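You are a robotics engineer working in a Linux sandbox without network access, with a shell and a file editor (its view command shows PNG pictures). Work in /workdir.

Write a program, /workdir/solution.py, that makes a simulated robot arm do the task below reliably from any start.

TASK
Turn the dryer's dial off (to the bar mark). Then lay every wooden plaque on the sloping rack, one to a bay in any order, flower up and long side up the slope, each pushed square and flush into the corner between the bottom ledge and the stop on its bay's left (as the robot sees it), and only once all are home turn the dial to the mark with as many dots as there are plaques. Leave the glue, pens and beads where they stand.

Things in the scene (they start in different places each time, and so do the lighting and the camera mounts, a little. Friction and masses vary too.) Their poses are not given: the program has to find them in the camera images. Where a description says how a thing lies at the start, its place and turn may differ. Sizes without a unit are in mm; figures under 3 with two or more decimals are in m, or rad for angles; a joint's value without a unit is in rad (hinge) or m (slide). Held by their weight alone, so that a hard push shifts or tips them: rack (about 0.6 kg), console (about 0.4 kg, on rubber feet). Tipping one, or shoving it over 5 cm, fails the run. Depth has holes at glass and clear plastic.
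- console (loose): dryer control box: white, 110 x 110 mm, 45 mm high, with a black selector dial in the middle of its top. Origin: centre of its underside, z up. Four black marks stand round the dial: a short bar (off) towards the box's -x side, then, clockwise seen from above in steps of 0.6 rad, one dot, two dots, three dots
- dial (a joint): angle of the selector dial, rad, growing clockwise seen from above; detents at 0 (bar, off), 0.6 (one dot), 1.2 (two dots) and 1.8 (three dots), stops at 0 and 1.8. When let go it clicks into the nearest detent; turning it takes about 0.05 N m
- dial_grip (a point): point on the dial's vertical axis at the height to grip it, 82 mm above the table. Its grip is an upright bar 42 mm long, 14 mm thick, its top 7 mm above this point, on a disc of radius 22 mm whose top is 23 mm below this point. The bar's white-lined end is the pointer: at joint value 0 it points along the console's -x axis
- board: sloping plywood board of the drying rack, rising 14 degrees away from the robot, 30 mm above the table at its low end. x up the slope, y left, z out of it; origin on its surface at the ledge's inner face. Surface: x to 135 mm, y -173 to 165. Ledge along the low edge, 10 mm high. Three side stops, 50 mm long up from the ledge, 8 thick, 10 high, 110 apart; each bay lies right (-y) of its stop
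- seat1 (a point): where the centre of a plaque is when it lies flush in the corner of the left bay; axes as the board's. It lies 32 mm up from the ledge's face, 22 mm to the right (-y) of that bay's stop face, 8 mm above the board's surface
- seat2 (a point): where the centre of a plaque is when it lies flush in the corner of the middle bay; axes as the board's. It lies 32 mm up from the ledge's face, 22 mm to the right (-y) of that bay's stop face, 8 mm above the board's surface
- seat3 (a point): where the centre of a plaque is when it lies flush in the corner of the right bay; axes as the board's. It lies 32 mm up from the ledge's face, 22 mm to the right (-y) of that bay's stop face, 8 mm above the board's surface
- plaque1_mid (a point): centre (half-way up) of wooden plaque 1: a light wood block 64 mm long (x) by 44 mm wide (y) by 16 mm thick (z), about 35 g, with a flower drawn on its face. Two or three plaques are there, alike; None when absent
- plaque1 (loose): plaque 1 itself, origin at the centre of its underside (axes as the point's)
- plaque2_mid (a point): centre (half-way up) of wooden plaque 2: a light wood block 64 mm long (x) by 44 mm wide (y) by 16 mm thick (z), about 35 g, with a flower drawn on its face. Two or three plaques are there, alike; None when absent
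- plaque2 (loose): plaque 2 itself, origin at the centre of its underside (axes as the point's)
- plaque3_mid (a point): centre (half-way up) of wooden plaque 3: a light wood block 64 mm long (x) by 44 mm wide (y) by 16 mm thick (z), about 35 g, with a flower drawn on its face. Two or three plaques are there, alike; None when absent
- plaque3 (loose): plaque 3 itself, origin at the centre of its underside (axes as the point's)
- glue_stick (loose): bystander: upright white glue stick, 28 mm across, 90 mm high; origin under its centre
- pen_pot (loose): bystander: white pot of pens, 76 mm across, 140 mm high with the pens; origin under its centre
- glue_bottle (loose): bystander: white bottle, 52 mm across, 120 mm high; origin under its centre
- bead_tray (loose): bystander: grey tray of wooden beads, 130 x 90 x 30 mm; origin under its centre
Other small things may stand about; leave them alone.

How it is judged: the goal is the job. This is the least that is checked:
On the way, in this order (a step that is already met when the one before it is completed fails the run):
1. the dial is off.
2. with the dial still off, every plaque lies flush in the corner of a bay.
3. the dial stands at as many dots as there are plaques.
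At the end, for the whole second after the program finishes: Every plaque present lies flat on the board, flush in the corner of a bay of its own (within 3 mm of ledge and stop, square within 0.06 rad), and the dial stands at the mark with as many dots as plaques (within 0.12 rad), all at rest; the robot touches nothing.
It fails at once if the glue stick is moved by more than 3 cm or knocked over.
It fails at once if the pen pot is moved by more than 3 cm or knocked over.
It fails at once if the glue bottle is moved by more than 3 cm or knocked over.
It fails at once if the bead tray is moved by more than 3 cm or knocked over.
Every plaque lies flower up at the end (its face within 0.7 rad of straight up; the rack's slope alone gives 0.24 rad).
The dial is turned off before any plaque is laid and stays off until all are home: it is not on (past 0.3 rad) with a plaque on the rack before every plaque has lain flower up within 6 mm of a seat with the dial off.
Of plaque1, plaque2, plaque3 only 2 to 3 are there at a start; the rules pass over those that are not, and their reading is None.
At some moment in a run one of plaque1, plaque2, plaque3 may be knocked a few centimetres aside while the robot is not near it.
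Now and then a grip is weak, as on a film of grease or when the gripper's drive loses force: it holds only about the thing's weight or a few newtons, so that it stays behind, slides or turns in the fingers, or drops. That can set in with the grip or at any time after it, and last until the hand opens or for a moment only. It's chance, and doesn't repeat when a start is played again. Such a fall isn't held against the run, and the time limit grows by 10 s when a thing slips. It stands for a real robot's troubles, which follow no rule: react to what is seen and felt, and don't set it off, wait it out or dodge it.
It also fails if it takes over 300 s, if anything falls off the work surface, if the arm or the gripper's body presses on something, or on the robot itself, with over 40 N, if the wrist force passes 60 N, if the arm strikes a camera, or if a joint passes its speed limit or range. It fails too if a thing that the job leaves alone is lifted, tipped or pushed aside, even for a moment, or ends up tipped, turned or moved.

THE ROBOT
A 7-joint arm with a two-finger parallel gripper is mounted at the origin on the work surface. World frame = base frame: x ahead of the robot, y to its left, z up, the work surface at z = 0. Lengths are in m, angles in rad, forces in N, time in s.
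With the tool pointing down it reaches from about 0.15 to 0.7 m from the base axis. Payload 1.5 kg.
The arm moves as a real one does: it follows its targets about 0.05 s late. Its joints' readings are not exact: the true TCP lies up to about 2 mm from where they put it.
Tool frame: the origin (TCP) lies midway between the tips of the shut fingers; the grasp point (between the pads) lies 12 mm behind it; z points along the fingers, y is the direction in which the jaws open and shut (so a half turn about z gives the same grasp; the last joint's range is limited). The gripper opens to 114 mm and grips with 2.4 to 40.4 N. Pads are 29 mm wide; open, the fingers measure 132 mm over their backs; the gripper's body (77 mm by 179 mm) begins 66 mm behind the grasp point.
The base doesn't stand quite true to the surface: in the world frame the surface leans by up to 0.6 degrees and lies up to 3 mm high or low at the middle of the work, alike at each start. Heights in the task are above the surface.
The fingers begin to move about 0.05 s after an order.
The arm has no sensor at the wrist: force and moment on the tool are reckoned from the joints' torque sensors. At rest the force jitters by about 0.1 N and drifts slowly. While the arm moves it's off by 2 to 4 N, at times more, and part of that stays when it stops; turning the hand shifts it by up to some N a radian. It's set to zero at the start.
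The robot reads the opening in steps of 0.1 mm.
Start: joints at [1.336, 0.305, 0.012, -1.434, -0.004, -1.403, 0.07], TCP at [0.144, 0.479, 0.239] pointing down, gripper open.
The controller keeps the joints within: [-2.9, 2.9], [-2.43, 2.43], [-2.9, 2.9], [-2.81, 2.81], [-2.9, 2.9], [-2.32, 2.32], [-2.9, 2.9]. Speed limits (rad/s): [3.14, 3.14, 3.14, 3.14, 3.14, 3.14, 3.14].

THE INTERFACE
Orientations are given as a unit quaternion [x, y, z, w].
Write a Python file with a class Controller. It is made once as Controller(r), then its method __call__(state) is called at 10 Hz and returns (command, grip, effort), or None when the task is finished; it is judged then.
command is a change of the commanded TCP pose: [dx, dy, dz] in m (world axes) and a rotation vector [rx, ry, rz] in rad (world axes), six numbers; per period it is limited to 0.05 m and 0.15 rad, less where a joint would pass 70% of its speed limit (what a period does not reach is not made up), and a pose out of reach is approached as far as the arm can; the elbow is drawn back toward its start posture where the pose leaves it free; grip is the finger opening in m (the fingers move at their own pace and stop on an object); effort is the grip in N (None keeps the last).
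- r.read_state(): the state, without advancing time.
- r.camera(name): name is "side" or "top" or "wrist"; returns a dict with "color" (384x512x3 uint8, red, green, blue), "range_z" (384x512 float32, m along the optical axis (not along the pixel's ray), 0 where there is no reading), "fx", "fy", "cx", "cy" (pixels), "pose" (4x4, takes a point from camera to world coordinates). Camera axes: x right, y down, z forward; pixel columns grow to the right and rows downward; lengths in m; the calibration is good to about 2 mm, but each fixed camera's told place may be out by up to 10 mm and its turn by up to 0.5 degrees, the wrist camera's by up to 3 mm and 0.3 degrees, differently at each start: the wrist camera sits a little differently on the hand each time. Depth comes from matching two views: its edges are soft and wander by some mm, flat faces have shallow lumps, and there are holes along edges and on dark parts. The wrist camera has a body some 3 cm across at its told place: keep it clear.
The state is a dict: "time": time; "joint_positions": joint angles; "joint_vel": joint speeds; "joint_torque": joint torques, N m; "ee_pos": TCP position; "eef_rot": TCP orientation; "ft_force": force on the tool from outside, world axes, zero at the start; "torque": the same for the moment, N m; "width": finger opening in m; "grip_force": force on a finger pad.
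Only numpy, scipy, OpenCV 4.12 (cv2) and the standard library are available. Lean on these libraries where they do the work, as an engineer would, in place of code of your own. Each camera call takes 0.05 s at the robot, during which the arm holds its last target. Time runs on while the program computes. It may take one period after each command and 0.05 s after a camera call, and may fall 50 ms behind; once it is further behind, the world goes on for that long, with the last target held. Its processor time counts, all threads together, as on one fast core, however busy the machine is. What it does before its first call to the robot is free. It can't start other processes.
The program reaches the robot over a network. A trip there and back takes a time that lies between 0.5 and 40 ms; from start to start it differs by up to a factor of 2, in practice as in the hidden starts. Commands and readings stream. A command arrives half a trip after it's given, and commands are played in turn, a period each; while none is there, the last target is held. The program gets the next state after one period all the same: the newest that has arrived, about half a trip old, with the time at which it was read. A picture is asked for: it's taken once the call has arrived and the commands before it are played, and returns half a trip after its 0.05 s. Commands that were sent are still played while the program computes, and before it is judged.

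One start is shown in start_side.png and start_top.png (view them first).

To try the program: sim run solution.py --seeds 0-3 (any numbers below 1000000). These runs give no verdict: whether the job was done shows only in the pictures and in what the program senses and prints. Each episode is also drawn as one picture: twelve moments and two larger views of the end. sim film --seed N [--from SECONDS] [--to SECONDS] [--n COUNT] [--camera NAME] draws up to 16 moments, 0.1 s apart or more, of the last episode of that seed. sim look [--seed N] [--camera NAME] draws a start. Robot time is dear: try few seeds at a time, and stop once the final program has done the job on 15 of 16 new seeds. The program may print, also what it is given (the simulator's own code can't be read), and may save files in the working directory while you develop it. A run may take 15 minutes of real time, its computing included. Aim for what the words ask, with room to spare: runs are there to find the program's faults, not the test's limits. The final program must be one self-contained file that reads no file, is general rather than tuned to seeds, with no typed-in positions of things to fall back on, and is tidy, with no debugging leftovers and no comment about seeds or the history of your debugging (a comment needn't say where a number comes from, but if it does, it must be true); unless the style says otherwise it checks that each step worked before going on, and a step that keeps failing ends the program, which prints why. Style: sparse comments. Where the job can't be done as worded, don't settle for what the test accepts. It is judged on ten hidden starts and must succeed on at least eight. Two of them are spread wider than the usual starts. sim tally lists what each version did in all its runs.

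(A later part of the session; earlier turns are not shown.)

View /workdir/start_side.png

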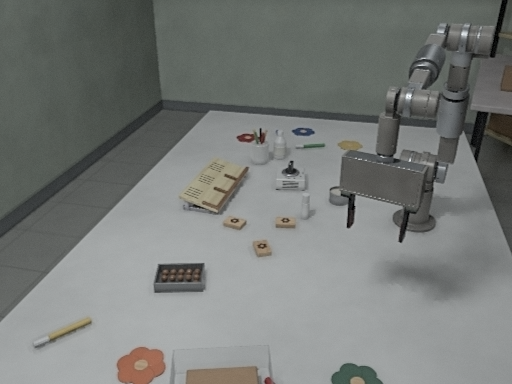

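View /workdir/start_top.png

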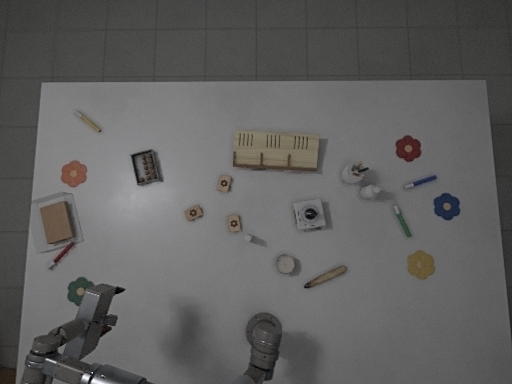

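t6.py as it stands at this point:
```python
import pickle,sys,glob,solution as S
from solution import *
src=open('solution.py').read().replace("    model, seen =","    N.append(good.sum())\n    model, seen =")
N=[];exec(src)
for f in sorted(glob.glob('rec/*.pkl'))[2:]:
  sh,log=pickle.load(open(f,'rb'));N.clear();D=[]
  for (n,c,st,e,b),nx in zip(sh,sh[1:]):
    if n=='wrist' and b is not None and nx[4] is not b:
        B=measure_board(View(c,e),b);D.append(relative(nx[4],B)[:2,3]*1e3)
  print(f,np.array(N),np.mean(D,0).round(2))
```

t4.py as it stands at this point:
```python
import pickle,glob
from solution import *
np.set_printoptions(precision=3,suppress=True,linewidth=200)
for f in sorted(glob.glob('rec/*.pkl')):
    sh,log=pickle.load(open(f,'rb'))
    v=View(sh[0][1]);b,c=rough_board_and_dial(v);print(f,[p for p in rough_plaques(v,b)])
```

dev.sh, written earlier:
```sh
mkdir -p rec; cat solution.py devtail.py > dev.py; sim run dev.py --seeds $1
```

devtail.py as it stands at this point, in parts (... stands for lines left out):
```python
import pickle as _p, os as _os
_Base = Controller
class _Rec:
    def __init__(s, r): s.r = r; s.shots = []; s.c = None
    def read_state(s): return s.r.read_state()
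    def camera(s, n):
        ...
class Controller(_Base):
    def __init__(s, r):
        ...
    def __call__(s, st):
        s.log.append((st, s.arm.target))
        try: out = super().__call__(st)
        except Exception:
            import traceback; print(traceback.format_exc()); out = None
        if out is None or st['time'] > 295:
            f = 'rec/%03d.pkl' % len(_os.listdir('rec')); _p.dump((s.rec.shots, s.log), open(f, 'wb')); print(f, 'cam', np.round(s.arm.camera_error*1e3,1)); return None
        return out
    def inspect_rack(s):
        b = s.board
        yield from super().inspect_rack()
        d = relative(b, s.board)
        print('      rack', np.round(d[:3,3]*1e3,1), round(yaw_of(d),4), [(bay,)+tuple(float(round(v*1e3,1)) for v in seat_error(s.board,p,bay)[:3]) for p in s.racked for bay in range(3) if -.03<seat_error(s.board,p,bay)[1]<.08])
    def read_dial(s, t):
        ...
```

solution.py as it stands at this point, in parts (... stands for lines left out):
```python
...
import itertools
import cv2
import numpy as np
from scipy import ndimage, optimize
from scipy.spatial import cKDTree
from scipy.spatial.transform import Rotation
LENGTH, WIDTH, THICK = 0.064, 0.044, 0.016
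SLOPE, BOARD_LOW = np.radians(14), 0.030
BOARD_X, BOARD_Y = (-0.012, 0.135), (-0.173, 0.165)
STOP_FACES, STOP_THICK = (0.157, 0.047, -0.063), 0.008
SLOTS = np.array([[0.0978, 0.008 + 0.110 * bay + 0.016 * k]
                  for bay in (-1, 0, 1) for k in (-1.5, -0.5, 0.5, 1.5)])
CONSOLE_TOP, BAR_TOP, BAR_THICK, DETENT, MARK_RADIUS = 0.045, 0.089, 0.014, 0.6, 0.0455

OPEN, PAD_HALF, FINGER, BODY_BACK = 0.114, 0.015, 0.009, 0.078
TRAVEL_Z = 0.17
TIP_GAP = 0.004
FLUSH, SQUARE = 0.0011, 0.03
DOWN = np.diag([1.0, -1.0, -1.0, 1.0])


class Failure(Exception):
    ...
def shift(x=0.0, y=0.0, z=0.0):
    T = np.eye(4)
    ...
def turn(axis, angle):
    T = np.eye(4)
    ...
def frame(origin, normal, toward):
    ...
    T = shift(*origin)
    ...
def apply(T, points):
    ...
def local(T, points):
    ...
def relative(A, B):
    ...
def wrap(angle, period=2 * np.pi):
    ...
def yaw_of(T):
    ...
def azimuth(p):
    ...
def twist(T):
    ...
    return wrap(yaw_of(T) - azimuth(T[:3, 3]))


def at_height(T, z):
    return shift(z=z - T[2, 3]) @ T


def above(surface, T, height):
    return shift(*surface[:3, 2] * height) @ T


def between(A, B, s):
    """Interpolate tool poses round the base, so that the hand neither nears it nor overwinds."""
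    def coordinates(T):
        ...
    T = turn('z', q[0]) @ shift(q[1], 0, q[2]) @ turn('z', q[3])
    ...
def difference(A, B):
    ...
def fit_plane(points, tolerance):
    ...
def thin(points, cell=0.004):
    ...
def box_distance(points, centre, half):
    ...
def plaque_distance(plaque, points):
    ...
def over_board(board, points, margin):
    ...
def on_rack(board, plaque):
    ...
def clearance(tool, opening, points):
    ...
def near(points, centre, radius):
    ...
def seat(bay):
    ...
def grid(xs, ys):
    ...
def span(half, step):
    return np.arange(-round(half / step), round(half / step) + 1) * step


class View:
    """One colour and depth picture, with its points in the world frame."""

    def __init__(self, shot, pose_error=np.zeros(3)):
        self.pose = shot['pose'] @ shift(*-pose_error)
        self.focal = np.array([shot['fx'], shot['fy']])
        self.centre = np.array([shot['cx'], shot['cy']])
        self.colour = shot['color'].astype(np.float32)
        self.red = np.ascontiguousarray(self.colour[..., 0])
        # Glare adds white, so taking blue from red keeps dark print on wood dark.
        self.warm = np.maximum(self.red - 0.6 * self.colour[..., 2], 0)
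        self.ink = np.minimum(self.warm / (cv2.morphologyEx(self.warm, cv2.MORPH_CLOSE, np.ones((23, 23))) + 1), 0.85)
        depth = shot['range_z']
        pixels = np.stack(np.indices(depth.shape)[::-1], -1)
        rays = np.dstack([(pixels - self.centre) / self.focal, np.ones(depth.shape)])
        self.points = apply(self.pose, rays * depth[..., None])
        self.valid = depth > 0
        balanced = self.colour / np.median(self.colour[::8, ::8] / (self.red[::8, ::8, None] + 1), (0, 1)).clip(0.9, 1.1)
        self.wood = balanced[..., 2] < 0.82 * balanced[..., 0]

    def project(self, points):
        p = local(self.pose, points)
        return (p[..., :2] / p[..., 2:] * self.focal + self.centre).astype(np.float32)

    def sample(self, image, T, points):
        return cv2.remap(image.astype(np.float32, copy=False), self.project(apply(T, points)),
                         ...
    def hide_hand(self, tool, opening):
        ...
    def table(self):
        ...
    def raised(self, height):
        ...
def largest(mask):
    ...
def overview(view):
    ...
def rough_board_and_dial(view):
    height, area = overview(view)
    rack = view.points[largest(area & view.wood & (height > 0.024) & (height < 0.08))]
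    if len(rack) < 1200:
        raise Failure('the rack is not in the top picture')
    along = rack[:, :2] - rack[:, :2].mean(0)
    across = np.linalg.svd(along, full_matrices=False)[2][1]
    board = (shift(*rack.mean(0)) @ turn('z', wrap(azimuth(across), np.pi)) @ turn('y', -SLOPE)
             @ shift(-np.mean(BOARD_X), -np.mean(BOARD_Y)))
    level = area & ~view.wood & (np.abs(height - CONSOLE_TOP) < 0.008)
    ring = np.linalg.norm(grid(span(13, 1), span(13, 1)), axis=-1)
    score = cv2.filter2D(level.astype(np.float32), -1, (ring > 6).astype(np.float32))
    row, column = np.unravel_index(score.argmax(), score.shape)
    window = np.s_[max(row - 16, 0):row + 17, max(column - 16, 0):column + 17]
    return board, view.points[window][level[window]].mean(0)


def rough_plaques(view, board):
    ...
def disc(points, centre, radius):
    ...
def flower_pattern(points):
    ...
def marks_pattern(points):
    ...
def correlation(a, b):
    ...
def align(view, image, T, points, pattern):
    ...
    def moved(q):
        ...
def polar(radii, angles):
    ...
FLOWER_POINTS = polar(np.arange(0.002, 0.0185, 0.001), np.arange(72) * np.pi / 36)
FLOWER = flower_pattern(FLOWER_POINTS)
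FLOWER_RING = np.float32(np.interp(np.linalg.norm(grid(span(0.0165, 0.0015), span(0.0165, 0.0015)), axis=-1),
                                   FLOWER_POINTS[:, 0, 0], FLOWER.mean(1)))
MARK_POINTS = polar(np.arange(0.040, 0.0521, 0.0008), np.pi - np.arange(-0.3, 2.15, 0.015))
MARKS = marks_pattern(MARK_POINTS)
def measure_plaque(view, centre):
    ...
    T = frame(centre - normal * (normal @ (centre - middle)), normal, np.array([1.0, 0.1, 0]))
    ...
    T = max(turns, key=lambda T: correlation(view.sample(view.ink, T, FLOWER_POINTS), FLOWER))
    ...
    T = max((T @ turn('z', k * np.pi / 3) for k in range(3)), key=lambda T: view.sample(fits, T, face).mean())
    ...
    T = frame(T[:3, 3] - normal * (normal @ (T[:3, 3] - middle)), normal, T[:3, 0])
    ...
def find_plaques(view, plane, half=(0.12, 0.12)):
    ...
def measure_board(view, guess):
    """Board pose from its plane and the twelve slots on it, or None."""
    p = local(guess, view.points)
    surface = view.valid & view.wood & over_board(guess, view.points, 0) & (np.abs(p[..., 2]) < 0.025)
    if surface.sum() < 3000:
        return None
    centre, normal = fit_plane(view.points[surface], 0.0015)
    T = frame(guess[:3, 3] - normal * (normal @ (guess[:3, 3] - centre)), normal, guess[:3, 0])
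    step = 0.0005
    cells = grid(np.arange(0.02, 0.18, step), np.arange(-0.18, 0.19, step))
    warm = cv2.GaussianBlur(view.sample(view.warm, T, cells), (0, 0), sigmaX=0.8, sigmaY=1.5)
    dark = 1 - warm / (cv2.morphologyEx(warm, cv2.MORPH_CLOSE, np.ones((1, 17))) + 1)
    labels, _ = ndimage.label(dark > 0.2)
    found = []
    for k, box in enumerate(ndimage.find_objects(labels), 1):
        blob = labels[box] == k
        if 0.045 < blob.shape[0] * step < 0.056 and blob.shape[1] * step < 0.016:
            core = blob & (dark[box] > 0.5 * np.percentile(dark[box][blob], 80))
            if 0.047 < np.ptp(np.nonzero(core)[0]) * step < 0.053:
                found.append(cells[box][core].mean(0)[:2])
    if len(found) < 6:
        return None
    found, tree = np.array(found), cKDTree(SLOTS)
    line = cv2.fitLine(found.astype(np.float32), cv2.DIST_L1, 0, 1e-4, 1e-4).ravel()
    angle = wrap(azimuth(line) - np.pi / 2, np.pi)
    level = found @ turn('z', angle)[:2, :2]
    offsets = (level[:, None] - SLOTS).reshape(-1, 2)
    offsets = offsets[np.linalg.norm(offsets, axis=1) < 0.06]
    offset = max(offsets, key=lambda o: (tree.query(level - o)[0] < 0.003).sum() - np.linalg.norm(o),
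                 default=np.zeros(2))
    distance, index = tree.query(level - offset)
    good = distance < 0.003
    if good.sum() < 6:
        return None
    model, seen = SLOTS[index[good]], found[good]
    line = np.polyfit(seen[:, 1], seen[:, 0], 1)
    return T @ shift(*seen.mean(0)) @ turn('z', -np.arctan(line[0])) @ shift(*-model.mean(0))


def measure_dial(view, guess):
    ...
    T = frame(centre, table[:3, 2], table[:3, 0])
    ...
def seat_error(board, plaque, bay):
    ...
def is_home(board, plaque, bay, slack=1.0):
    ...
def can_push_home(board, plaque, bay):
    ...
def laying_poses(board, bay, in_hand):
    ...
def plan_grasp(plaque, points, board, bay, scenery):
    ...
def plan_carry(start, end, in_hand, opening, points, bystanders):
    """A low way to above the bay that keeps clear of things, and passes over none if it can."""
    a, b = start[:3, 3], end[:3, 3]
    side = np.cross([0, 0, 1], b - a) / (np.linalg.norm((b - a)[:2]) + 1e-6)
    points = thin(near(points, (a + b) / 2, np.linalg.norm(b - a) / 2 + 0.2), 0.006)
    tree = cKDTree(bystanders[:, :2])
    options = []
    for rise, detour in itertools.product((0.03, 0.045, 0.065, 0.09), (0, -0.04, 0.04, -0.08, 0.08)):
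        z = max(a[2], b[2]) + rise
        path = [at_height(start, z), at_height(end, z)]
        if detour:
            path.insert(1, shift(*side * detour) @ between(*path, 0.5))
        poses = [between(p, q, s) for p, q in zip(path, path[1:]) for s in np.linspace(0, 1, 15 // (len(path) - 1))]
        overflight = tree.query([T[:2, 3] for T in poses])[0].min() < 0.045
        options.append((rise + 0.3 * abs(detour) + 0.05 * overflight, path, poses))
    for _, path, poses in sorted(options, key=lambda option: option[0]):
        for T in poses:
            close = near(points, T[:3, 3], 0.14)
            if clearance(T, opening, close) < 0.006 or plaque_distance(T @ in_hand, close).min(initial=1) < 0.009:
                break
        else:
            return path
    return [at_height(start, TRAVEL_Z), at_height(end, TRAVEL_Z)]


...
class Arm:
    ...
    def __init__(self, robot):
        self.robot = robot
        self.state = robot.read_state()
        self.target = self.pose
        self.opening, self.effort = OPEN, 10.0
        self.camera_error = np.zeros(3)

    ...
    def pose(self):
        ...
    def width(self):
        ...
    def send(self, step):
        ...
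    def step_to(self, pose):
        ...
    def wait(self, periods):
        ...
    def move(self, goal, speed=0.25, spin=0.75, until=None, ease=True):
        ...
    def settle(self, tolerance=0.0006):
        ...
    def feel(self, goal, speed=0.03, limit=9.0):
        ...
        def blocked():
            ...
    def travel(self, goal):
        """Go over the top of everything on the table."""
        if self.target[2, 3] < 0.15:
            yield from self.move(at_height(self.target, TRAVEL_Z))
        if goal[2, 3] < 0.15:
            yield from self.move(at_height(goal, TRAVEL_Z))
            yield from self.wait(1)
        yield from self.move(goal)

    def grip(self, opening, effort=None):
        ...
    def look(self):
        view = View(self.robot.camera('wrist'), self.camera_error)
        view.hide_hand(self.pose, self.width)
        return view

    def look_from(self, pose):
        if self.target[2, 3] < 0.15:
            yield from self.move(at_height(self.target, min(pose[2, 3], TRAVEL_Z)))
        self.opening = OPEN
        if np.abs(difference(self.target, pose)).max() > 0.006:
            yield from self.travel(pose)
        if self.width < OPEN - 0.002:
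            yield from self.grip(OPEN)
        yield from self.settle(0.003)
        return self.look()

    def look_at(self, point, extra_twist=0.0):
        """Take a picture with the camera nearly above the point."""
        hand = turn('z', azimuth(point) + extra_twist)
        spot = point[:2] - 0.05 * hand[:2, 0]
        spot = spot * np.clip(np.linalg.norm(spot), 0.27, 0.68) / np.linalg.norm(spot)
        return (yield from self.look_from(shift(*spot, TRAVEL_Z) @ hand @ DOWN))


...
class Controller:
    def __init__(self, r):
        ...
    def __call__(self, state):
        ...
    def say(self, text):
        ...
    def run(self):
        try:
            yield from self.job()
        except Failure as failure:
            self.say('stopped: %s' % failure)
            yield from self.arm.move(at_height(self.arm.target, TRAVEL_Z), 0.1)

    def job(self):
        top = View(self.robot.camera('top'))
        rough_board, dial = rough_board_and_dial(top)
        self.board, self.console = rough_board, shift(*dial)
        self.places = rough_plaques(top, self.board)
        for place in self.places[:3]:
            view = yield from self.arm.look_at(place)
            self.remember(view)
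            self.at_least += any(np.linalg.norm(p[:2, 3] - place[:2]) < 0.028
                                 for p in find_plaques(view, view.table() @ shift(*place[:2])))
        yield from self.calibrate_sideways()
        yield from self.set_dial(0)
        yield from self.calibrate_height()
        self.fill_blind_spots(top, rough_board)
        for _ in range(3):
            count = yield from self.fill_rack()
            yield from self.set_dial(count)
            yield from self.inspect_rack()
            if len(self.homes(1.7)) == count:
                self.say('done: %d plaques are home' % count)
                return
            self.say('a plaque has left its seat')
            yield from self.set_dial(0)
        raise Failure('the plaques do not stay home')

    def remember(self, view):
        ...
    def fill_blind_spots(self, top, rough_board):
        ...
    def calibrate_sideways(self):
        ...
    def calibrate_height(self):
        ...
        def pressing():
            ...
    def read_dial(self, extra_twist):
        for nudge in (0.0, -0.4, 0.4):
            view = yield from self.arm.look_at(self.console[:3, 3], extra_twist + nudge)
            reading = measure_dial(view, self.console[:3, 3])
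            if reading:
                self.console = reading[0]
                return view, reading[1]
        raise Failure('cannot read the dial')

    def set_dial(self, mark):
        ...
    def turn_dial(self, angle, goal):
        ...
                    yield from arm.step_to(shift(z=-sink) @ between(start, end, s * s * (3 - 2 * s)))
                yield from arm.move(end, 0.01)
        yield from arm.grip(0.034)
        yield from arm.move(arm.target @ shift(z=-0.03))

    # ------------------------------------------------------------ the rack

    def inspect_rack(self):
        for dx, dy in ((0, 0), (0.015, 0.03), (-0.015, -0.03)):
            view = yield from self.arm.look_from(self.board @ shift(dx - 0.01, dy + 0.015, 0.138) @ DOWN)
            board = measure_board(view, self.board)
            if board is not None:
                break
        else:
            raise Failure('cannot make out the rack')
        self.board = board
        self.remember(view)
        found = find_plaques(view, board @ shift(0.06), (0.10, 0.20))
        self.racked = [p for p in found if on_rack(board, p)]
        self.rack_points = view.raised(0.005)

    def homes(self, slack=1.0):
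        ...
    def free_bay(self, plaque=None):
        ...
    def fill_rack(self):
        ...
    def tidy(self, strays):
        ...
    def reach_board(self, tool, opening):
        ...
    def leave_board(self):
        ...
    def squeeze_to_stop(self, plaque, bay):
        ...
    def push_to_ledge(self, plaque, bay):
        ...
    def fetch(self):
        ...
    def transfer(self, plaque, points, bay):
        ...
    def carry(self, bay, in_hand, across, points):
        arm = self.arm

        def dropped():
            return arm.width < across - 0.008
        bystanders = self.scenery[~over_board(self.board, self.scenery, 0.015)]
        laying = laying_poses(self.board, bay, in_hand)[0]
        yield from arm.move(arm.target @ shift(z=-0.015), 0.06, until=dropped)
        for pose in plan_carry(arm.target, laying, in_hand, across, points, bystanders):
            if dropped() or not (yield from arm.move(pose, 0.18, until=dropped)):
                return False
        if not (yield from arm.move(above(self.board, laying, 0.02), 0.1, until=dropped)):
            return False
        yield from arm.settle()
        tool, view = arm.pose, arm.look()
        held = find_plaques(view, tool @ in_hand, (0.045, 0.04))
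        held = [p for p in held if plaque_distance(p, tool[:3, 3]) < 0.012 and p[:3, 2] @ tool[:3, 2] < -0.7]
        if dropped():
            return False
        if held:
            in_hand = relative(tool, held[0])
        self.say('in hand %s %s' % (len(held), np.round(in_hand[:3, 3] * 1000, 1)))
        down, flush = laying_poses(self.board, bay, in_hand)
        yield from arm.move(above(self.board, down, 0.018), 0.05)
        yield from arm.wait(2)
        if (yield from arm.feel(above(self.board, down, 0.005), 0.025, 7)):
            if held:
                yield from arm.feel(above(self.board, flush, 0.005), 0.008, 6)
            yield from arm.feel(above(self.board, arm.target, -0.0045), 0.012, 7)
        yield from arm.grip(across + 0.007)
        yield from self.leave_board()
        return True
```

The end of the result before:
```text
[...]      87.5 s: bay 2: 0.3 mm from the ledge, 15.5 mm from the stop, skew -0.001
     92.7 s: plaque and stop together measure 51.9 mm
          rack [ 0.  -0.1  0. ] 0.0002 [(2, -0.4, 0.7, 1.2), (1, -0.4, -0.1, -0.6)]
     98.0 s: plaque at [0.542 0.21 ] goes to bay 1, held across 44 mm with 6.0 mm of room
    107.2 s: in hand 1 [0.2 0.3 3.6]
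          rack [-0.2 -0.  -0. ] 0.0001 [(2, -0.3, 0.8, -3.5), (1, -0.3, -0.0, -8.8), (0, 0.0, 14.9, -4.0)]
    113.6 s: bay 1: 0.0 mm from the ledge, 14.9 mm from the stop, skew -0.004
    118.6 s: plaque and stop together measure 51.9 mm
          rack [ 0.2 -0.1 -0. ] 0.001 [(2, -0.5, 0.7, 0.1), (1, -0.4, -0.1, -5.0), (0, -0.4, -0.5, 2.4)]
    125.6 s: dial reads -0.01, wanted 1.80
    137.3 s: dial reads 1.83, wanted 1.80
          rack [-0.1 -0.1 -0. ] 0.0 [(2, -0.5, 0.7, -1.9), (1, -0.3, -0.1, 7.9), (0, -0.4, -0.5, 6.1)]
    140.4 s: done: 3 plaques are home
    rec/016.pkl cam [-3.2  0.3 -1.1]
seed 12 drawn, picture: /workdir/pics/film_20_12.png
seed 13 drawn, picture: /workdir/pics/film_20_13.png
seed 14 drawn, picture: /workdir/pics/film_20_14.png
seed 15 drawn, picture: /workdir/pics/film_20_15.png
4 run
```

```bash
cd /workdir; cat > t6.py <<'E'
import pickle,sys,glob
src=open('solution.py').read().replace("    model, seen = SLOTS[index[good]], found[good]","    model, seen = SLOTS[index[good]], found[good]; N.append(np.linalg.norm(seen-seen.mean(0))/np.linalg.norm(model-model.mean(0)))")
N=[];exec(src)
def tool(st):
    T=shift(*st['ee_pos']);T[:3,:3]=Rotation.from_quat(st['eef_rot']).as_matrix();return T
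for f in sorted(glob.glob('rec/*.pkl'))[2:]:
  sh,log=pickle.load(open(f,'rb'));N.clear();D=[];Z=[]
  for (n,c,st,e,b),nx in zip(sh,sh[1:]):
    if n=='wrist' and b is not None and nx[4] is not b: B=measure_board(View(c,e),b)
    elif n=='wrist' and st['width']>.1 and .05<nx[2]['width']<.09 and nx[2]['ee_pos'][2]<.055:
        P=tool(nx[2])[:3,3];v=View(c,e);a=find_plaques(v,v.table()@shift(*P[:2]),(.03,.03))
        if a:
            m=measure_plaque(View(nx[1],e),(a[0]@shift(z=THICK))[:3,3]);Z.append((a[0][2,3]-m[2,3])/.125)
  if N:print(f,'scale %.2f%% sd %.2f'%((np.mean(N)-1)*100,np.std(N)*100),'dz/range %',np.round(np.array(Z)*100,2),sh[1][1]['fx'])
E
python3 t6.py
```

```text
rec/002.pkl scale -0.40% sd 0.02 dz/range % [0.26 0.45] 298.3862354247642
rec/003.pkl scale -0.25% sd 0.02 dz/range % [0.15 0.24 0.21] 298.3862354247642
rec/004.pkl scale 0.28% sd 0.03 dz/range % [-0.45 -0.38 -0.39 -0.43] 298.3862354247642
rec/005.pkl scale -0.23% sd 0.01 dz/range % [0.08 0.11] 298.3862354247642
rec/006.pkl scale 0.11% sd 0.02 dz/range % [-0.17 -0.26] 298.3862354247642
rec/007.pkl scale -0.00% sd 0.01 dz/range % [-0.18 -0.3 ] 298.3862354247642
rec/008.pkl scale -0.22% sd 0.00 dz/range % [0.19 0.11] 298.3862354247642
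rec/010.pkl scale -0.06% sd 0.02 dz/range % [0.09 0.15 0.04 0.1 ] 298.3862354247642
rec/011.pkl scale 0.57% sd 0.02 dz/range % [-0.62 -0.82] 298.3862354247642
rec/012.pkl scale 0.18% sd 0.03 dz/range % [-0.32 -0.4   0.13] 298.3862354247642
rec/013.pkl scale -0.07% sd 0.03 dz/range % [0.1  0.08] 298.3862354247642
rec/014.pkl scale -0.55% sd 0.04 dz/range % [0.38 0.59] 298.3862354247642
rec/015.pkl scale 0.82% sd 0.01 dz/range % [-1.11 -0.95 -0.92] 298.3862354247642
rec/016.pkl scale 0.45% sd 0.01 dz/range % [-1.06 -0.72 -0.75] 298.3862354247642
```

```bash
cd /workdir; python3 - <<'E'
s=open('solution.py').read()
def rep(a,b,n=1):
    global s
    assert s.count(a)==n,(a,s.count(a))
    s=s.replace(a,b)
rep("pose_error=np.zeros(3)):","pose_error=np.zeros(3), depth_scale=1.0):")
rep("depth = shot['range_z']","depth = shot['range_z'] / depth_scale")
rep('"""Board pose from its plane and the twelve slots on it, or None."""','"""Board pose and apparent scale, from its plane and the twelve slots in it, or None."""')
rep("""    return T @ shift(*seen.mean(0)) @ turn('z', -np.arctan(line[0])) @ shift(*-model.mean(0))
""","""    scale = np.linalg.norm(seen - seen.mean(0)) / np.linalg.norm(model - model.mean(0))
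    return T @ shift(*seen.mean(0)) @ turn('z', -np.arctan(line[0])) @ shift(*-model.mean(0)), scale
""")
rep("self.camera_error = np.zeros(3)","self.camera_error, self.depth_scale = np.zeros(3), 1.0")
rep("self.camera_error)","self.camera_error, self.depth_scale)")
rep("""        yield from self.calibrate_sideways()
""","""        self.arm.depth_scale = yield from self.inspect_rack()
        yield from self.calibrate_sideways()
""")
rep("""    def inspect_rack(self):
""","""    def inspect_rack(self):
        \"\"\"Measure the board and the plaques on it; returns the board's apparent scale.\"\"\"
""")
rep("""            board = measure_board(view, self.board)
            if board is not None:
""","""            reading = measure_board(view, self.board)
            if reading:
""")
rep("""        self.board = board
""","""        self.board, scale = reading
""")
rep("find_plaques(view, board @ shift(0.06)","find_plaques(view, self.board @ shift(0.06)")
rep("if on_rack(board, p)]","if on_rack(self.board, p)]")
rep("""        self.rack_points = view.raised(0.005)
""","""        self.rack_points = view.raised(0.005)
        return scale
""")
open('solution.py','w').write(s)
s=open('devtail.py').read()
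rep("        yield from super().inspect_rack()","        r = yield from super().inspect_rack()")
rep("<.08])\n","<.08]); return r\n")
rep("'rec/%03d.pkl' % len(_os.listdir('rec'))","'rec/%03d.pkl' % len(_os.listdir('rec'))")
open('devtail.py','w').write(s)
E
for s in 16 23 28 33; do bash dev.sh $s | grep -v "  console" ; done
```

```text
seed 16: ran (119.92 s, 1.62 s of it while the program computed)
  peaks (forces smoothed over 0.04 s; joint_speed as a share of its limit): {'wrist_N': 13.66, 'joint_speed': 0.47}
  printed:
          rack [ 5.3  9.7 -4.5] 0.0107 []
     16.8 s: dial reads 0.58, wanted 0.00
     28.3 s: dial reads -0.01, wanted 0.00
          rack [ 1.2 -0.6  0.3] 0.0006 []
          rack [ 1.1 -0.1 -2.5] -0.0011 []
     40.5 s: plaque at [0.578 0.163] goes to bay 2, held across 44 mm with 6.0 mm of room
     50.5 s: in hand 1 [-0.3 -0.3  6.4]
          rack [-0.  -0.1 -0. ] 0.0008 [(1, 0.1, 16.2, -1.2)]
     56.3 s: bay 2: 0.1 mm from the ledge, 16.2 mm from the stop, skew -0.001
     61.5 s: plaque and stop together measure 51.9 mm
          rack [-0.1 -0.   0. ] 0.0006 [(1, -0.4, -0.2, -5.7)]
     67.5 s: plaque at [0.452 0.12 ] goes to bay 1, held across 64 mm with 6.0 mm of room
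     77.9 s: in hand 1 [ 0.8 -0.4  3.9]
          rack [0.1 0.  0.1] 0.0008 [(1, -0.4, -0.2, -2.5), (0, 16.5, -0.1, 4.4)]
     85.5 s: bay 1: 16.5 mm from the ledge, -0.1 mm from the stop, skew 0.004
          rack [ 0.2  0.3 -0. ] -0.004 [(1, -0.7, 0.0, 0.1), (0, -0.8, 0.1, -0.5)]
          rack [-0.1 -0.1  0. ] 0.0028 [(1, -0.5, -0.1, -3.1), (0, -0.2, -0.0, -3.0)]
    105.2 s: dial reads -0.00, wanted 1.20
    116.0 s: dial reads 1.22, wanted 1.20
          rack [-0.1  0.1 -0.1] -0.0029 [(1, -0.5, 0.1, -0.9), (0, -0.6, 0.2, 0.8)]
    118.4 s: done: 2 plaques are home
    rec/017.pkl cam [-0.4  1.8 -1.7]
seed 16 drawn, picture: /workdir/pics/film_21_16.png
1 run
seed 23: ran (147.12 s, 2.2 s of it while the program computed)
  peaks (forces smoothed over 0.04 s; joint_speed as a share of its limit): {'wrist_N': 13.67, 'joint_speed': 0.53}
  printed:
          rack [0.3 7.5 1.9] -0.0015 []
     19.0 s: dial reads 1.23, wanted 0.00
     30.5 s: dial reads -0.01, wanted 0.00
          rack [0.4 0.3 2.1] 0.0011 []
          rack [ 2.1 -0.1 -4. ] -0.0018 []
     43.9 s: plaque at [0.404 0.421] goes to bay 3, held across 44 mm with 6.0 mm of room
     56.2 s: in hand 1 [ 0.6 -0.3  3.5]
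          rack [-0.3  0.2  0.2] -0.0035 [(2, -0.6, 16.2, -4.0)]
     62.6 s: bay 3: -0.6 mm from the ledge, 16.2 mm from the stop, skew -0.004
     68.3 s: plaque and stop together measure 51.9 mm
          rack [-0.2  0.1 -0. ] -0.0021 [(2, -0.3, 0.0, 2.3)]
     74.1 s: plaque at [0.455 0.094] goes to bay 2, held across 44 mm with 6.0 mm of room
     83.8 s: in hand 1 [ 2.6 -0.4  7.5]
          rack [-0.1 -0.   0. ] 0.0004 [(2, -0.2, 0.0, 3.6), (1, -0.1, 16.4, -0.4)]
     89.7 s: bay 2: -0.1 mm from the ledge, 16.4 mm from the stop, skew -0.000
     95.0 s: plaque and stop together measure 51.9 mm
          rack [-0.1  0.2  0.1] -0.0013 [(2, -0.0, 0.3, 3.1), (1, -0.2, 0.0, -3.8)]
    100.5 s: plaque at [0.6   0.182] goes to bay 1, held across 44 mm with 6.0 mm of room
    111.2 s: in hand 1 [ 0.2 -0.4  4. ]
          rack [ 0.  -0.3  0. ] 0.0031 [(2, -0.3, -0.0, -2.4), (1, -0.1, -0.2, -2.1), (0, -0.1, 15.7, -1.0)]
    117.8 s: bay 1: -0.1 mm from the ledge, 15.7 mm from the stop, skew -0.001
    123.3 s: plaque and stop together measure 51.9 mm
          rack [-0.2  0.3 -0. ] -0.0016 [(2, -0.1, 0.1, 0.8), (1, -0.1, 0.1, -3.2), (0, -0.1, -0.1, 1.7)]
    130.6 s: dial reads -0.00, wanted 1.80
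    142.2 s: dial reads 1.81, wanted 1.80
          rack [ 0.3 -0.2  0. ] 0.001 [(2, -0.4, 0.1, -1.2), (1, -0.3, -0.0, -0.8), (0, -0.2, -0.0, 2.8)]
    145.5 s: done: 3 plaques are home
    rec/018.pkl cam [ 0.6  1.4 -3.1]
seed 23 drawn, picture: /workdir/pics/film_22_23.png
1 run
seed 28: ran (128.12 s, 1.91 s of it while the program computed)
  peaks (forces smoothed over 0.04 s; joint_speed as a share of its limit): {'wrist_N': 15.53, 'joint_speed': 0.49}
  printed:
          rack [ 5.1 -7.1 -7.2] -0.0201 []
     17.8 s: dial reads 1.20, wanted 0.00
     29.3 s: dial reads -0.01, wanted 0.00
          rack [-2.6 -1.2  1.9] -0.0003 []
          rack [ 0.6 -0.   0.5] -0.0002 []
     41.3 s: plaque at [0.526 0.075] goes to bay 2, held across 44 mm with 6.0 mm of room
     50.5 s: in hand 1 [ 0.6 -0.3  3.5]
          rack [-0.1  0.1  0. ] -0.0004 [(1, 0.6, 16.6, 6.1)]
     56.5 s: bay 2: 0.6 mm from the ledge, 16.6 mm from the stop, skew 0.006
     61.2 s: plaque and stop together measure 51.9 mm
          rack [ 0. -0. -0.] -0.0003 [(1, 0.3, -0.0, -2.3)]
     66.8 s: plaque at [0.575 0.202] goes to bay 1, held across 44 mm with 6.0 mm of room
     72.3 s: lost the plaque
          rack [-0.  -0.1 -0. ] 0.001 [(1, 0.3, 0.0, 1.4)]
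     78.0 s: plaque at [0.572 0.201] goes to bay 1, held across 44 mm with 6.0 mm of room
     87.3 s: in hand 1 [-0.3 -0.2  3.6]
          rack [ 0.  -0.   0.1] 0.0002 [(1, 0.3, -0.1, -4.7), (0, 0.7, 16.2, 8.1)]
     94.2 s: bay 1: 0.7 mm from the ledge, 16.2 mm from the stop, skew 0.008
     99.7 s: plaque and stop together measure 51.9 mm
          rack [-0.1  0.  -0.1] -0.0001 [(0, 0.2, -0.0, -1.3), (1, 0.5, -0.0, 2.5)]
          rack [-0.1  0.2  0. ] -0.0011 [(0, 0.1, 0.1, 7.5), (1, 0.4, 0.1, 7.7)]
    113.5 s: dial reads -0.00, wanted 1.20
    124.5 s: dial reads 1.21, wanted 1.20
          rack [ 0.  -0.2 -0. ] 0.0003 [(0, 0.1, -0.0, 1.7), (1, 0.5, 0.0, 1.3)]
    126.6 s: done: 2 plaques are home
    rec/019.pkl cam [-1.2 -2.6 -0.2]
seed 28 drawn, picture: /workdir/pics/film_23_28.png
1 run
seed 33: ran (148.73 s, 2.24 s of it while the program computed)
  peaks (forces smoothed over 0.04 s; joint_speed as a share of its limit): {'wrist_N': 14.35, 'joint_speed': 0.52}
  printed:
          rack [  2.9  -0.5 -12.5] -0.016 []
     19.7 s: dial reads 0.62, wanted 0.00
     31.5 s: dial reads 0.01, wanted 0.00
          rack [-3.6 -0.2 -0.6] -0.0006 []
          rack [ 0.7 -0.2 -0.1] 0.0001 []
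     43.4 s: plaque at [0.495 0.262] goes to bay 3, held across 44 mm with 6.0 mm of room
     54.3 s: in hand 1 [ 0.4 -0.1  3.6]
          rack [ 0.  -0.1  0. ] 0.0018 [(2, 0.3, 16.6, 0.7)]
     60.8 s: bay 3: 0.3 mm from the ledge, 16.6 mm from the stop, skew 0.001
     66.0 s: plaque and stop together measure 51.9 mm
          rack [0.3 0.2 0. ] -0.0022 [(2, -0.0, 0.2, -0.5)]
     72.5 s: plaque at [0.575 0.356] goes to bay 2, held across 44 mm with 6.0 mm of room
     84.2 s: in hand 1 [ 0.8 -0.   3.2]
          rack [-0.2 -0.1  0. ] 0.0017 [(2, -0.3, 0.1, 0.0), (1, 0.4, 15.7, -4.7)]
     90.2 s: bay 2: 0.4 mm from the ledge, 15.7 mm from the stop, skew -0.005
     95.4 s: plaque and stop together measure 51.9 mm
          rack [-0.1  0.2 -0.1] -0.0017 [(2, 0.0, 0.2, 1.0), (1, -0.2, 0.2, 3.1)]
    102.0 s: plaque at [0.403 0.413] goes to bay 1, held across 44 mm with 6.0 mm of room
    112.6 s: in hand 1 [0.7 0.1 3.6]
          rack [ 0.1 -0.1  0. ] 0.0011 [(2, -0.1, 0.2, -1.3), (1, -0.3, 0.1, -4.8), (0, 0.9, 15.1, 0.9)]
    119.2 s: bay 1: 0.9 mm from the ledge, 15.1 mm from the stop, skew 0.001
    124.8 s: plaque and stop together measure 51.9 mm
          rack [-0.   0.1  0.1] -0.0014 [(2, -0.0, 0.1, -9.3), (1, -0.1, 0.1, 8.6), (0, 0.2, 0.3, 14.9)]
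    131.9 s: dial reads 0.00, wanted 1.80
    143.7 s: dial reads 1.81, wanted 1.80
          rack [ 0.  -0.3 -0. ] 0.0023 [(2, -0.3, -0.1, 3.5), (1, -0.2, 0.1, -0.7), (0, 0.5, 0.1, 20.0)]
    147.1 s: done: 3 plaques are home
    rec/020.pkl cam [-0.1 -3.4 -1. ]
seed 33 drawn, picture: /workdir/pics/film_24_33.png
1 run
```

```bash
cd /workdir; cat > audit.py <<'E'
import pickle,sys,glob
from solution import *
def tool(st):
    T=shift(*st['ee_pos']);T[:3,:3]=Rotation.from_quat(st['eef_rot']).as_matrix();return T
for f in sorted(glob.glob('rec/*.pkl'))[int(sys.argv[1]):]:
  sh,log=pickle.load(open(f,'rb'));b=sh[-1][4];pts=[]
  if len(sh)<10: continue
  _,con=rough_board_and_dial(View(sh[0][1]))
  for n,c,st,e,_ in sh:
    if n=='wrist' and st['width']>.1:
        v=View(c,sh[-1][3]);v.hide_hand(tool(st),st['width']);pts.append(v.raised(.026))
  p=thin(np.vstack(pts));p=p[~over_board(b,p,.012)];p=p[np.linalg.norm(p[:,:2]-con[:2],axis=1)>.095];p=p[np.linalg.norm(p[:,:2],axis=1)>.15]
  p=p[cKDTree(p).query(p,6)[0][:,-1]<.008]
  r=[(clearance(tool(st),st['width'],near(p,st['ee_pos'],.16)),st['time']) for st,_ in log[::2]]
  q=np.array([st['joint_positions'] for st,_ in log])
  print(f,'min room %.1f mm at %.1f s'%(min(r)[0]*1e3,min(r)[1]),'max|q|',abs(q).max(0).round(1),'elbow',q[:,3].max().round(2))
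E
python3 audit.py 2; python3 - <<'E'
from solution import *
ims=[]
for i in list(range(1,9))+list(range(10,34)):
    im=cv2.imread(f'pics/look_{i}.png');v=View(dict(color=im[...,::-1],range_z=np.ones((384,512),'f4'),fx=300,fy=300,cx=256,cy=192,pose=np.eye(4)))
    ring = np.linalg.norm(grid(span(4, 1), span(4, 1)), axis=-1)
    ring = cv2.GaussianBlur(1 - ((ring > 1.2) & (ring < 3.7)).astype(np.float32), (0, 0), 0.6)
    fl = np.pad(cv2.matchTemplate(v.red, ring, cv2.TM_CCOEFF_NORMED), 4)
    m=ndimage.binary_opening(ndimage.binary_closing(v.wood), np.ones((3, 3)))
    im[m,1]=200
    for r,c in np.argwhere((fl==ndimage.maximum_filter(fl,11))&(fl>.6)&m): cv2.circle(im,(int(c),int(r)),3,(0,0,255),-1)
    ims.append(im[100:290,120:400])
cv2.imwrite('m.png',np.vstack([np.hstack(ims[k*4:k*4+4]) for k in range(8)]))
E
```

View /workdir/m.png

```text
rec/002.pkl min room 26.7 mm at 78.1 s max|q| [1.3 0.9 0.5 2.  0.3 1.5 1.7] elbow -0.79
rec/003.pkl min room 14.2 mm at 58.0 s max|q| [1.3 0.9 0.4 1.9 0.3 1.5 1.7] elbow -0.93
rec/004.pkl min room 10.3 mm at 47.1 s max|q| [1.3 0.7 0.5 2.  0.3 1.4 1.7] elbow -1.32
rec/005.pkl min room 18.8 mm at 95.5 s max|q| [1.3 0.8 0.5 2.  0.2 1.4 1.7] elbow -1.03
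rec/006.pkl min room 18.3 mm at 120.1 s max|q| [1.3 0.8 0.8 2.3 0.2 1.5 1.7] elbow -0.99
rec/007.pkl min room 23.3 mm at 59.5 s max|q| [1.3 0.8 0.3 1.9 0.3 1.5 1.7] elbow -0.87
rec/008.pkl min room 25.1 mm at 86.4 s max|q| [1.3 0.8 0.5 2.  0.1 1.4 1.7] elbow -1.14
rec/010.pkl min room 8.1 mm at 66.1 s max|q| [1.3 0.7 0.5 1.9 0.2 1.4 1.8] elbow -1.24
rec/011.pkl min room 13.3 mm at 125.0 s max|q| [1.3 1.  1.1 2.3 0.4 1.6 1.7] elbow -0.6
rec/012.pkl min room 9.2 mm at 115.5 s max|q| [1.3 0.8 1.  2.2 0.3 1.4 2.1] elbow -1.09
rec/013.pkl min room 19.9 mm at 110.5 s max|q| [1.3 0.7 0.4 1.8 0.1 1.4 1.8] elbow -1.24
rec/014.pkl min room 20.2 mm at 112.3 s max|q| [1.3 0.7 0.6 2.1 0.3 1.4 1.6] elbow -1.27
rec/015.pkl min room 9.5 mm at 46.6 s max|q| [1.3 0.9 0.3 1.9 0.2 1.6 1.7] elbow -0.82
rec/016.pkl min room 15.0 mm at 117.7 s max|q| [1.3 1.  0.3 1.8 0.2 1.6 1.7] elbow -0.72
rec/017.pkl min room 11.6 mm at 73.7 s max|q| [1.3 0.7 0.4 1.9 0.2 1.4 1.7] elbow -1.21
rec/018.pkl min room 9.4 mm at 79.0 s max|q| [1.3 0.8 0.3 1.9 0.2 1.5 1.7] elbow -1.1
rec/019.pkl min room 37.0 mm at 46.3 s max|q| [1.3 0.7 0.4 1.8 0.1 1.4 1.7] elbow -1.19
rec/020.pkl min room 31.7 mm at 78.6 s max|q| [1.3 0.9 0.4 2.1 0.2 1.5 1.7] elbow -0.95
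```

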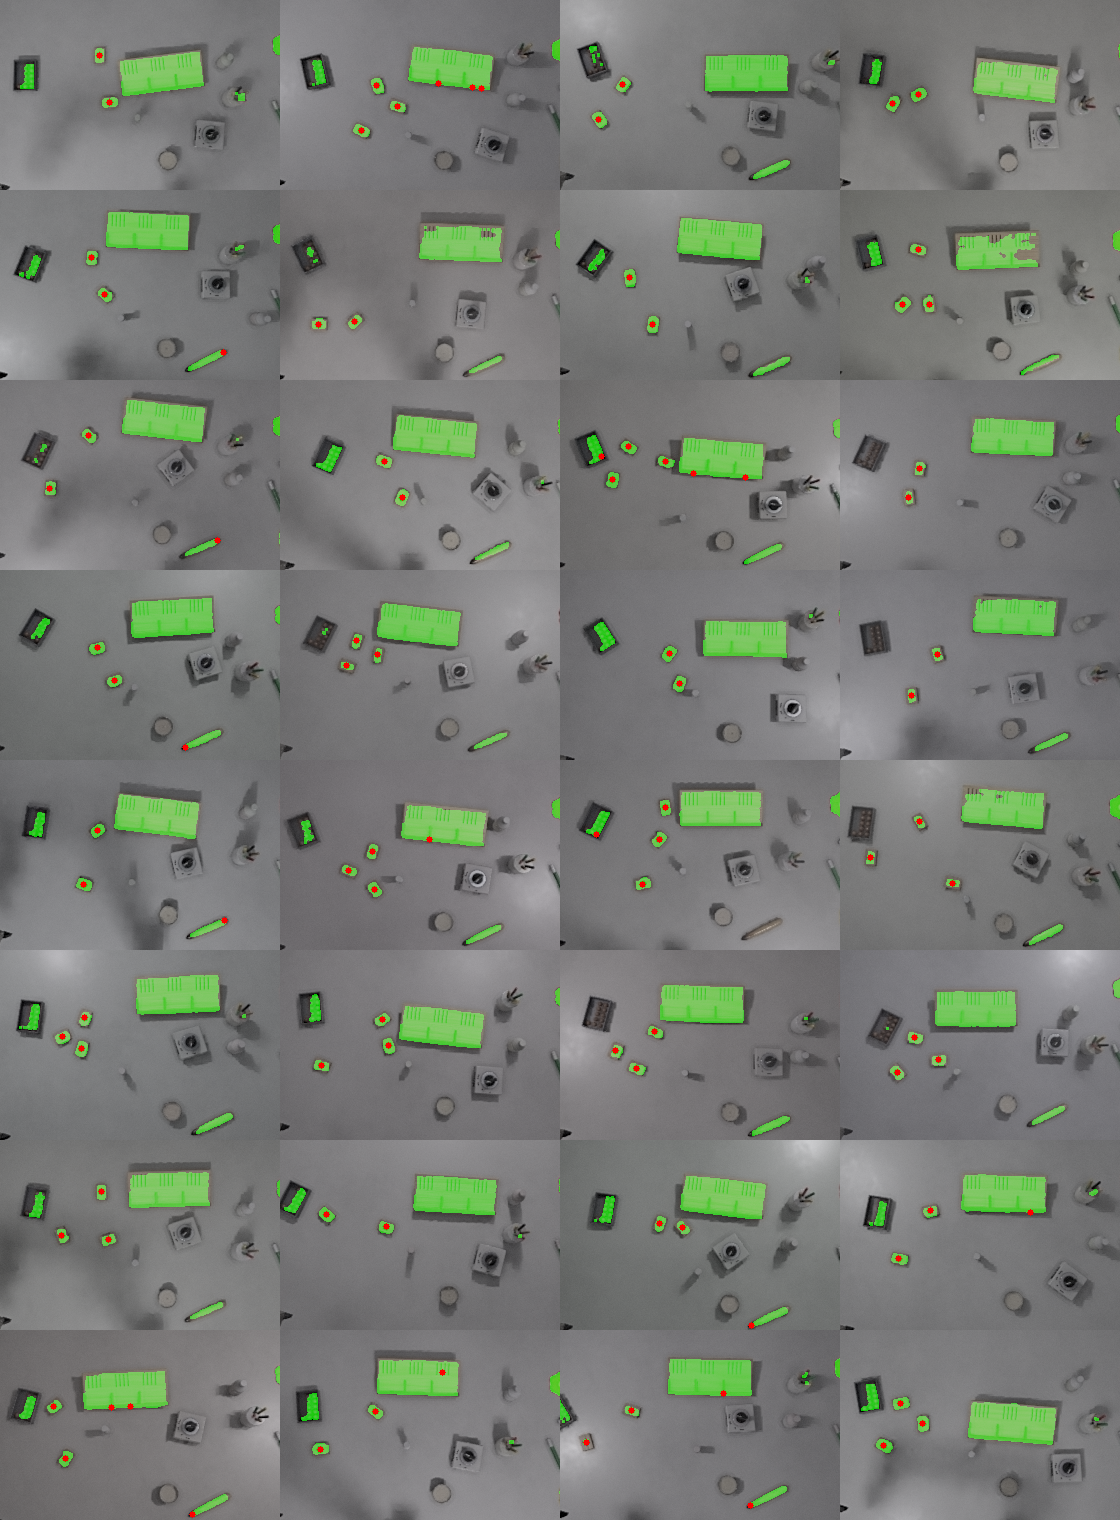

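```bash
cd /workdir; python3 - <<'E'
s=open('solution.py').read()
def rep(a,b,n=1):
    global s
    assert s.count(a)==n,(a,s.count(a))
    s=s.replace(a,b)
a=s.index("        balanced = ");b=s.index("    def project")
s=s[:a]+'''        blueness = cv2.blur(self.colour[..., 2], (3, 3)) / (cv2.blur(self.red, (3, 3)) + 1)
        ground = self.valid & (np.abs(self.points[..., 2]) < 0.02)
        self.wood = blueness < 0.9 * (np.median(blueness[ground]) if ground.any() else 1)

'''+s[b:]
rep("level = area & ~view.wood & (np.abs","level = area & ~over_board(board, view.points, 0.01) & (np.abs")
rep("""def above(""","""def overhead(T):
    \"\"\"The pose at travelling height above T, drawn in to where the arm reaches that high.\"\"\"
    excess = max(1 - HIGH_REACH / np.hypot(T[0, 3], T[1, 3]), 0)
    return shift(*-excess * T[:2, 3]) @ at_height(T, TRAVEL_Z)


def above(""")
rep("TRAVEL_Z = 0.17","TRAVEL_Z, HIGH_REACH = 0.17, 0.70")
rep("[at_height(start, TRAVEL_Z), at_height(end, TRAVEL_Z)]","[overhead(start), overhead(end)]")
rep("self.move(at_height(self.target, TRAVEL_Z))","self.move(overhead(self.target))")
rep("self.move(at_height(goal, TRAVEL_Z))","self.move(overhead(goal))")
rep("self.move(at_height(self.target, min(pose[2, 3], TRAVEL_Z)))","self.move(overhead(self.target))")
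rep("at_height(self.arm.target, TRAVEL_Z), 0.1","overhead(self.arm.target), 0.1")
rep("""            yield from self.arm.move(overhead(self.arm.target), 0.1)""","""            self.arm.target = self.arm.pose
            yield from self.arm.move(overhead(self.arm.target), 0.1)""")
rep("""    def look_at(self, point, extra_twist=0.0):""","""    def look_at(self, point, extra_twist=0.0, setback=0.05):""")
rep("point[:2] - 0.05 * hand","point[:2] - setback * hand")
rep("""        for nudge in (0.0, -0.4, 0.4):
            view = yield from self.arm.look_at(self.console[:3, 3], extra_twist + nudge)""","""        for setback in (0.05, 0.11, 0.01):
            view = yield from self.arm.look_at(self.console[:3, 3], extra_twist, setback)""")
rep("((0, 0), (0.015, 0.03), (-0.015, -0.03))","((0, 0), (0.015, 0.05), (-0.03, -0.05))")
rep("""        self.say('in hand %s %s' % (len(held), np.round(in_hand[:3, 3] * 1000, 1)))
""","")
open('solution.py','w').write(s)
E
python3 t4.py; python3 - <<'E'
from solution import *
ims=[]
for i in list(range(1,9))+list(range(10,34)):
    im=cv2.imread(f'pics/look_{i}.png');z=np.ones((384,512),'f4');z[90:340,50:480]=.001;v=View(dict(color=im[...,::-1],range_z=z,fx=300,fy=300,cx=256,cy=192,pose=np.eye(4)))
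    ring = np.linalg.norm(grid(span(4, 1), span(4, 1)), axis=-1)
    ring = cv2.GaussianBlur(1 - ((ring > 1.2) & (ring < 3.7)).astype(np.float32), (0, 0), 0.6)
    fl = np.pad(cv2.matchTemplate(v.red, ring, cv2.TM_CCOEFF_NORMED), 4)
    m=ndimage.binary_opening(ndimage.binary_closing(v.wood), np.ones((3, 3)))
    im[m,1]=200
    for r,c in np.argwhere((fl==ndimage.maximum_filter(fl,11))&(fl>.6)&m): cv2.circle(im,(int(c),int(r)),3,(0,0,255),-1)
    ims.append(im[100:290,120:400])
cv2.imwrite('m.png',np.vstack([np.hstack(ims[k*4:k*4+4]) for k in range(8)]))
E
```

View /workdir/m.png

```text
rec/000.pkl [array([0.377, 0.457, 0.025]), array([0.653, 0.213, 0.017]), array([0.557, 0.164, 0.02 ])]
rec/001.pkl [array([0.377, 0.457, 0.025]), array([0.653, 0.213, 0.017]), array([0.557, 0.164, 0.02 ])]
rec/002.pkl [array([0.485, 0.159, 0.011]), array([0.685, 0.2  , 0.002]), array([0.559, 0.471, 0.001]), array([ 0.534, -0.11 , -0.003]), array([0.142, 0.735, 0.005])]
rec/003.pkl [array([0.377, 0.457, 0.025]), array([0.653, 0.213, 0.017]), array([0.557, 0.164, 0.02 ])]
rec/004.pkl [array([0.477, 0.105, 0.022]), array([0.562, 0.189, 0.022]), array([ 0.562, -0.205,  0.006]), array([0.376, 0.249, 0.012])]
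rec/005.pkl [array([0.389, 0.444, 0.026]), array([0.534, 0.354, 0.026]), array([ 0.561, -0.323,  0.017]), array([ 0.515, -0.023,  0.016]), array([ 0.516, -0.12 ,  0.023]), array([0.152, 0.712, 0.011])]
rec/006.pkl [array([0.624, 0.212, 0.017]), array([0.472, 0.16 , 0.017]), array([ 0.233, -0.309,  0.01 ]), array([ 0.17 , -0.168,  0.006])]
rec/007.pkl [array([0.356, 0.415, 0.008]), array([0.37 , 0.271, 0.008])]
rec/008.pkl [array([0.52, 0.29, 0.  ]), array([0.481, 0.394, 0.009]), array([0.577, 0.522, 0.005]), array([0.15 , 0.726, 0.003])]
rec/009.pkl [array([0.498, 0.374, 0.009]), array([0.633, 0.311, 0.02 ]), array([0.573, 0.161, 0.009]), array([0.524, 0.042, 0.009]), array([0.528, 0.084, 0.005])]
rec/010.pkl [array([0.547, 0.277, 0.022]), array([0.429, 0.319, 0.028]), array([ 0.601, -0.119,  0.017]), array([0.16 , 0.725, 0.012])]
rec/011.pkl [array([0.43 , 0.376, 0.025]), array([0.653, 0.227, 0.017]), array([ 0.237, -0.307,  0.014]), array([ 0.641, -0.187,  0.008])]
rec/012.pkl [array([0.567, 0.182, 0.018]), array([0.417, 0.107, 0.022]), array([ 0.597, -0.044,  0.014]), array([0.138, 0.717, 0.015])]
rec/013.pkl [array([0.547, 0.277, 0.022]), array([0.429, 0.319, 0.028]), array([ 0.601, -0.119,  0.017]), array([0.16 , 0.725, 0.012])]
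rec/014.pkl [array([0.563, 0.196, 0.01 ]), array([0.429, 0.122, 0.022]), array([ 0.17 , -0.169,  0.007]), array([ 0.628, -0.183,  0.012]), array([ 0.622, -0.125,  0.013])]
rec/015.pkl [array([0.498, 0.374, 0.009]), array([0.633, 0.311, 0.02 ]), array([0.573, 0.161, 0.009]), array([0.524, 0.042, 0.009]), array([0.528, 0.084, 0.005])]
rec/016.pkl [array([0.604, 0.307, 0.011]), array([0.498, 0.343, 0.013]), array([0.546, 0.217, 0.014]), array([ 0.17 , -0.17 ,  0.002]), array([0.575, 0.453, 0.02 ]), array([0.613, 0.163, 0.007])]
rec/017.pkl [array([0.574, 0.153, 0.017]), array([0.449, 0.113, 0.023]), array([0.59 , 0.013, 0.016]), array([ 0.557, -0.083,  0.016]), array([ 0.555, -0.122,  0.015])]
rec/018.pkl [array([0.409, 0.413, 0.022]), array([0.494, 0.144, 0.022]), array([0.607, 0.176, 0.016]), array([0.599, 0.095, 0.01 ]), array([ 0.498, -0.133,  0.009])]
rec/019.pkl [array([0.556, 0.118, 0.022]), array([0.571, 0.213, 0.021]), array([0.623, 0.074, 0.017]), array([ 0.609, -0.069,  0.012]), array([ 0.6  , -0.162,  0.011])]
rec/020.pkl [array([0.496, 0.262, 0.029]), array([0.574, 0.353, 0.033]), array([0.406, 0.414, 0.029]), array([ 0.427, -0.173,  0.027]), array([0.153, 0.72 , 0.023])]
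```

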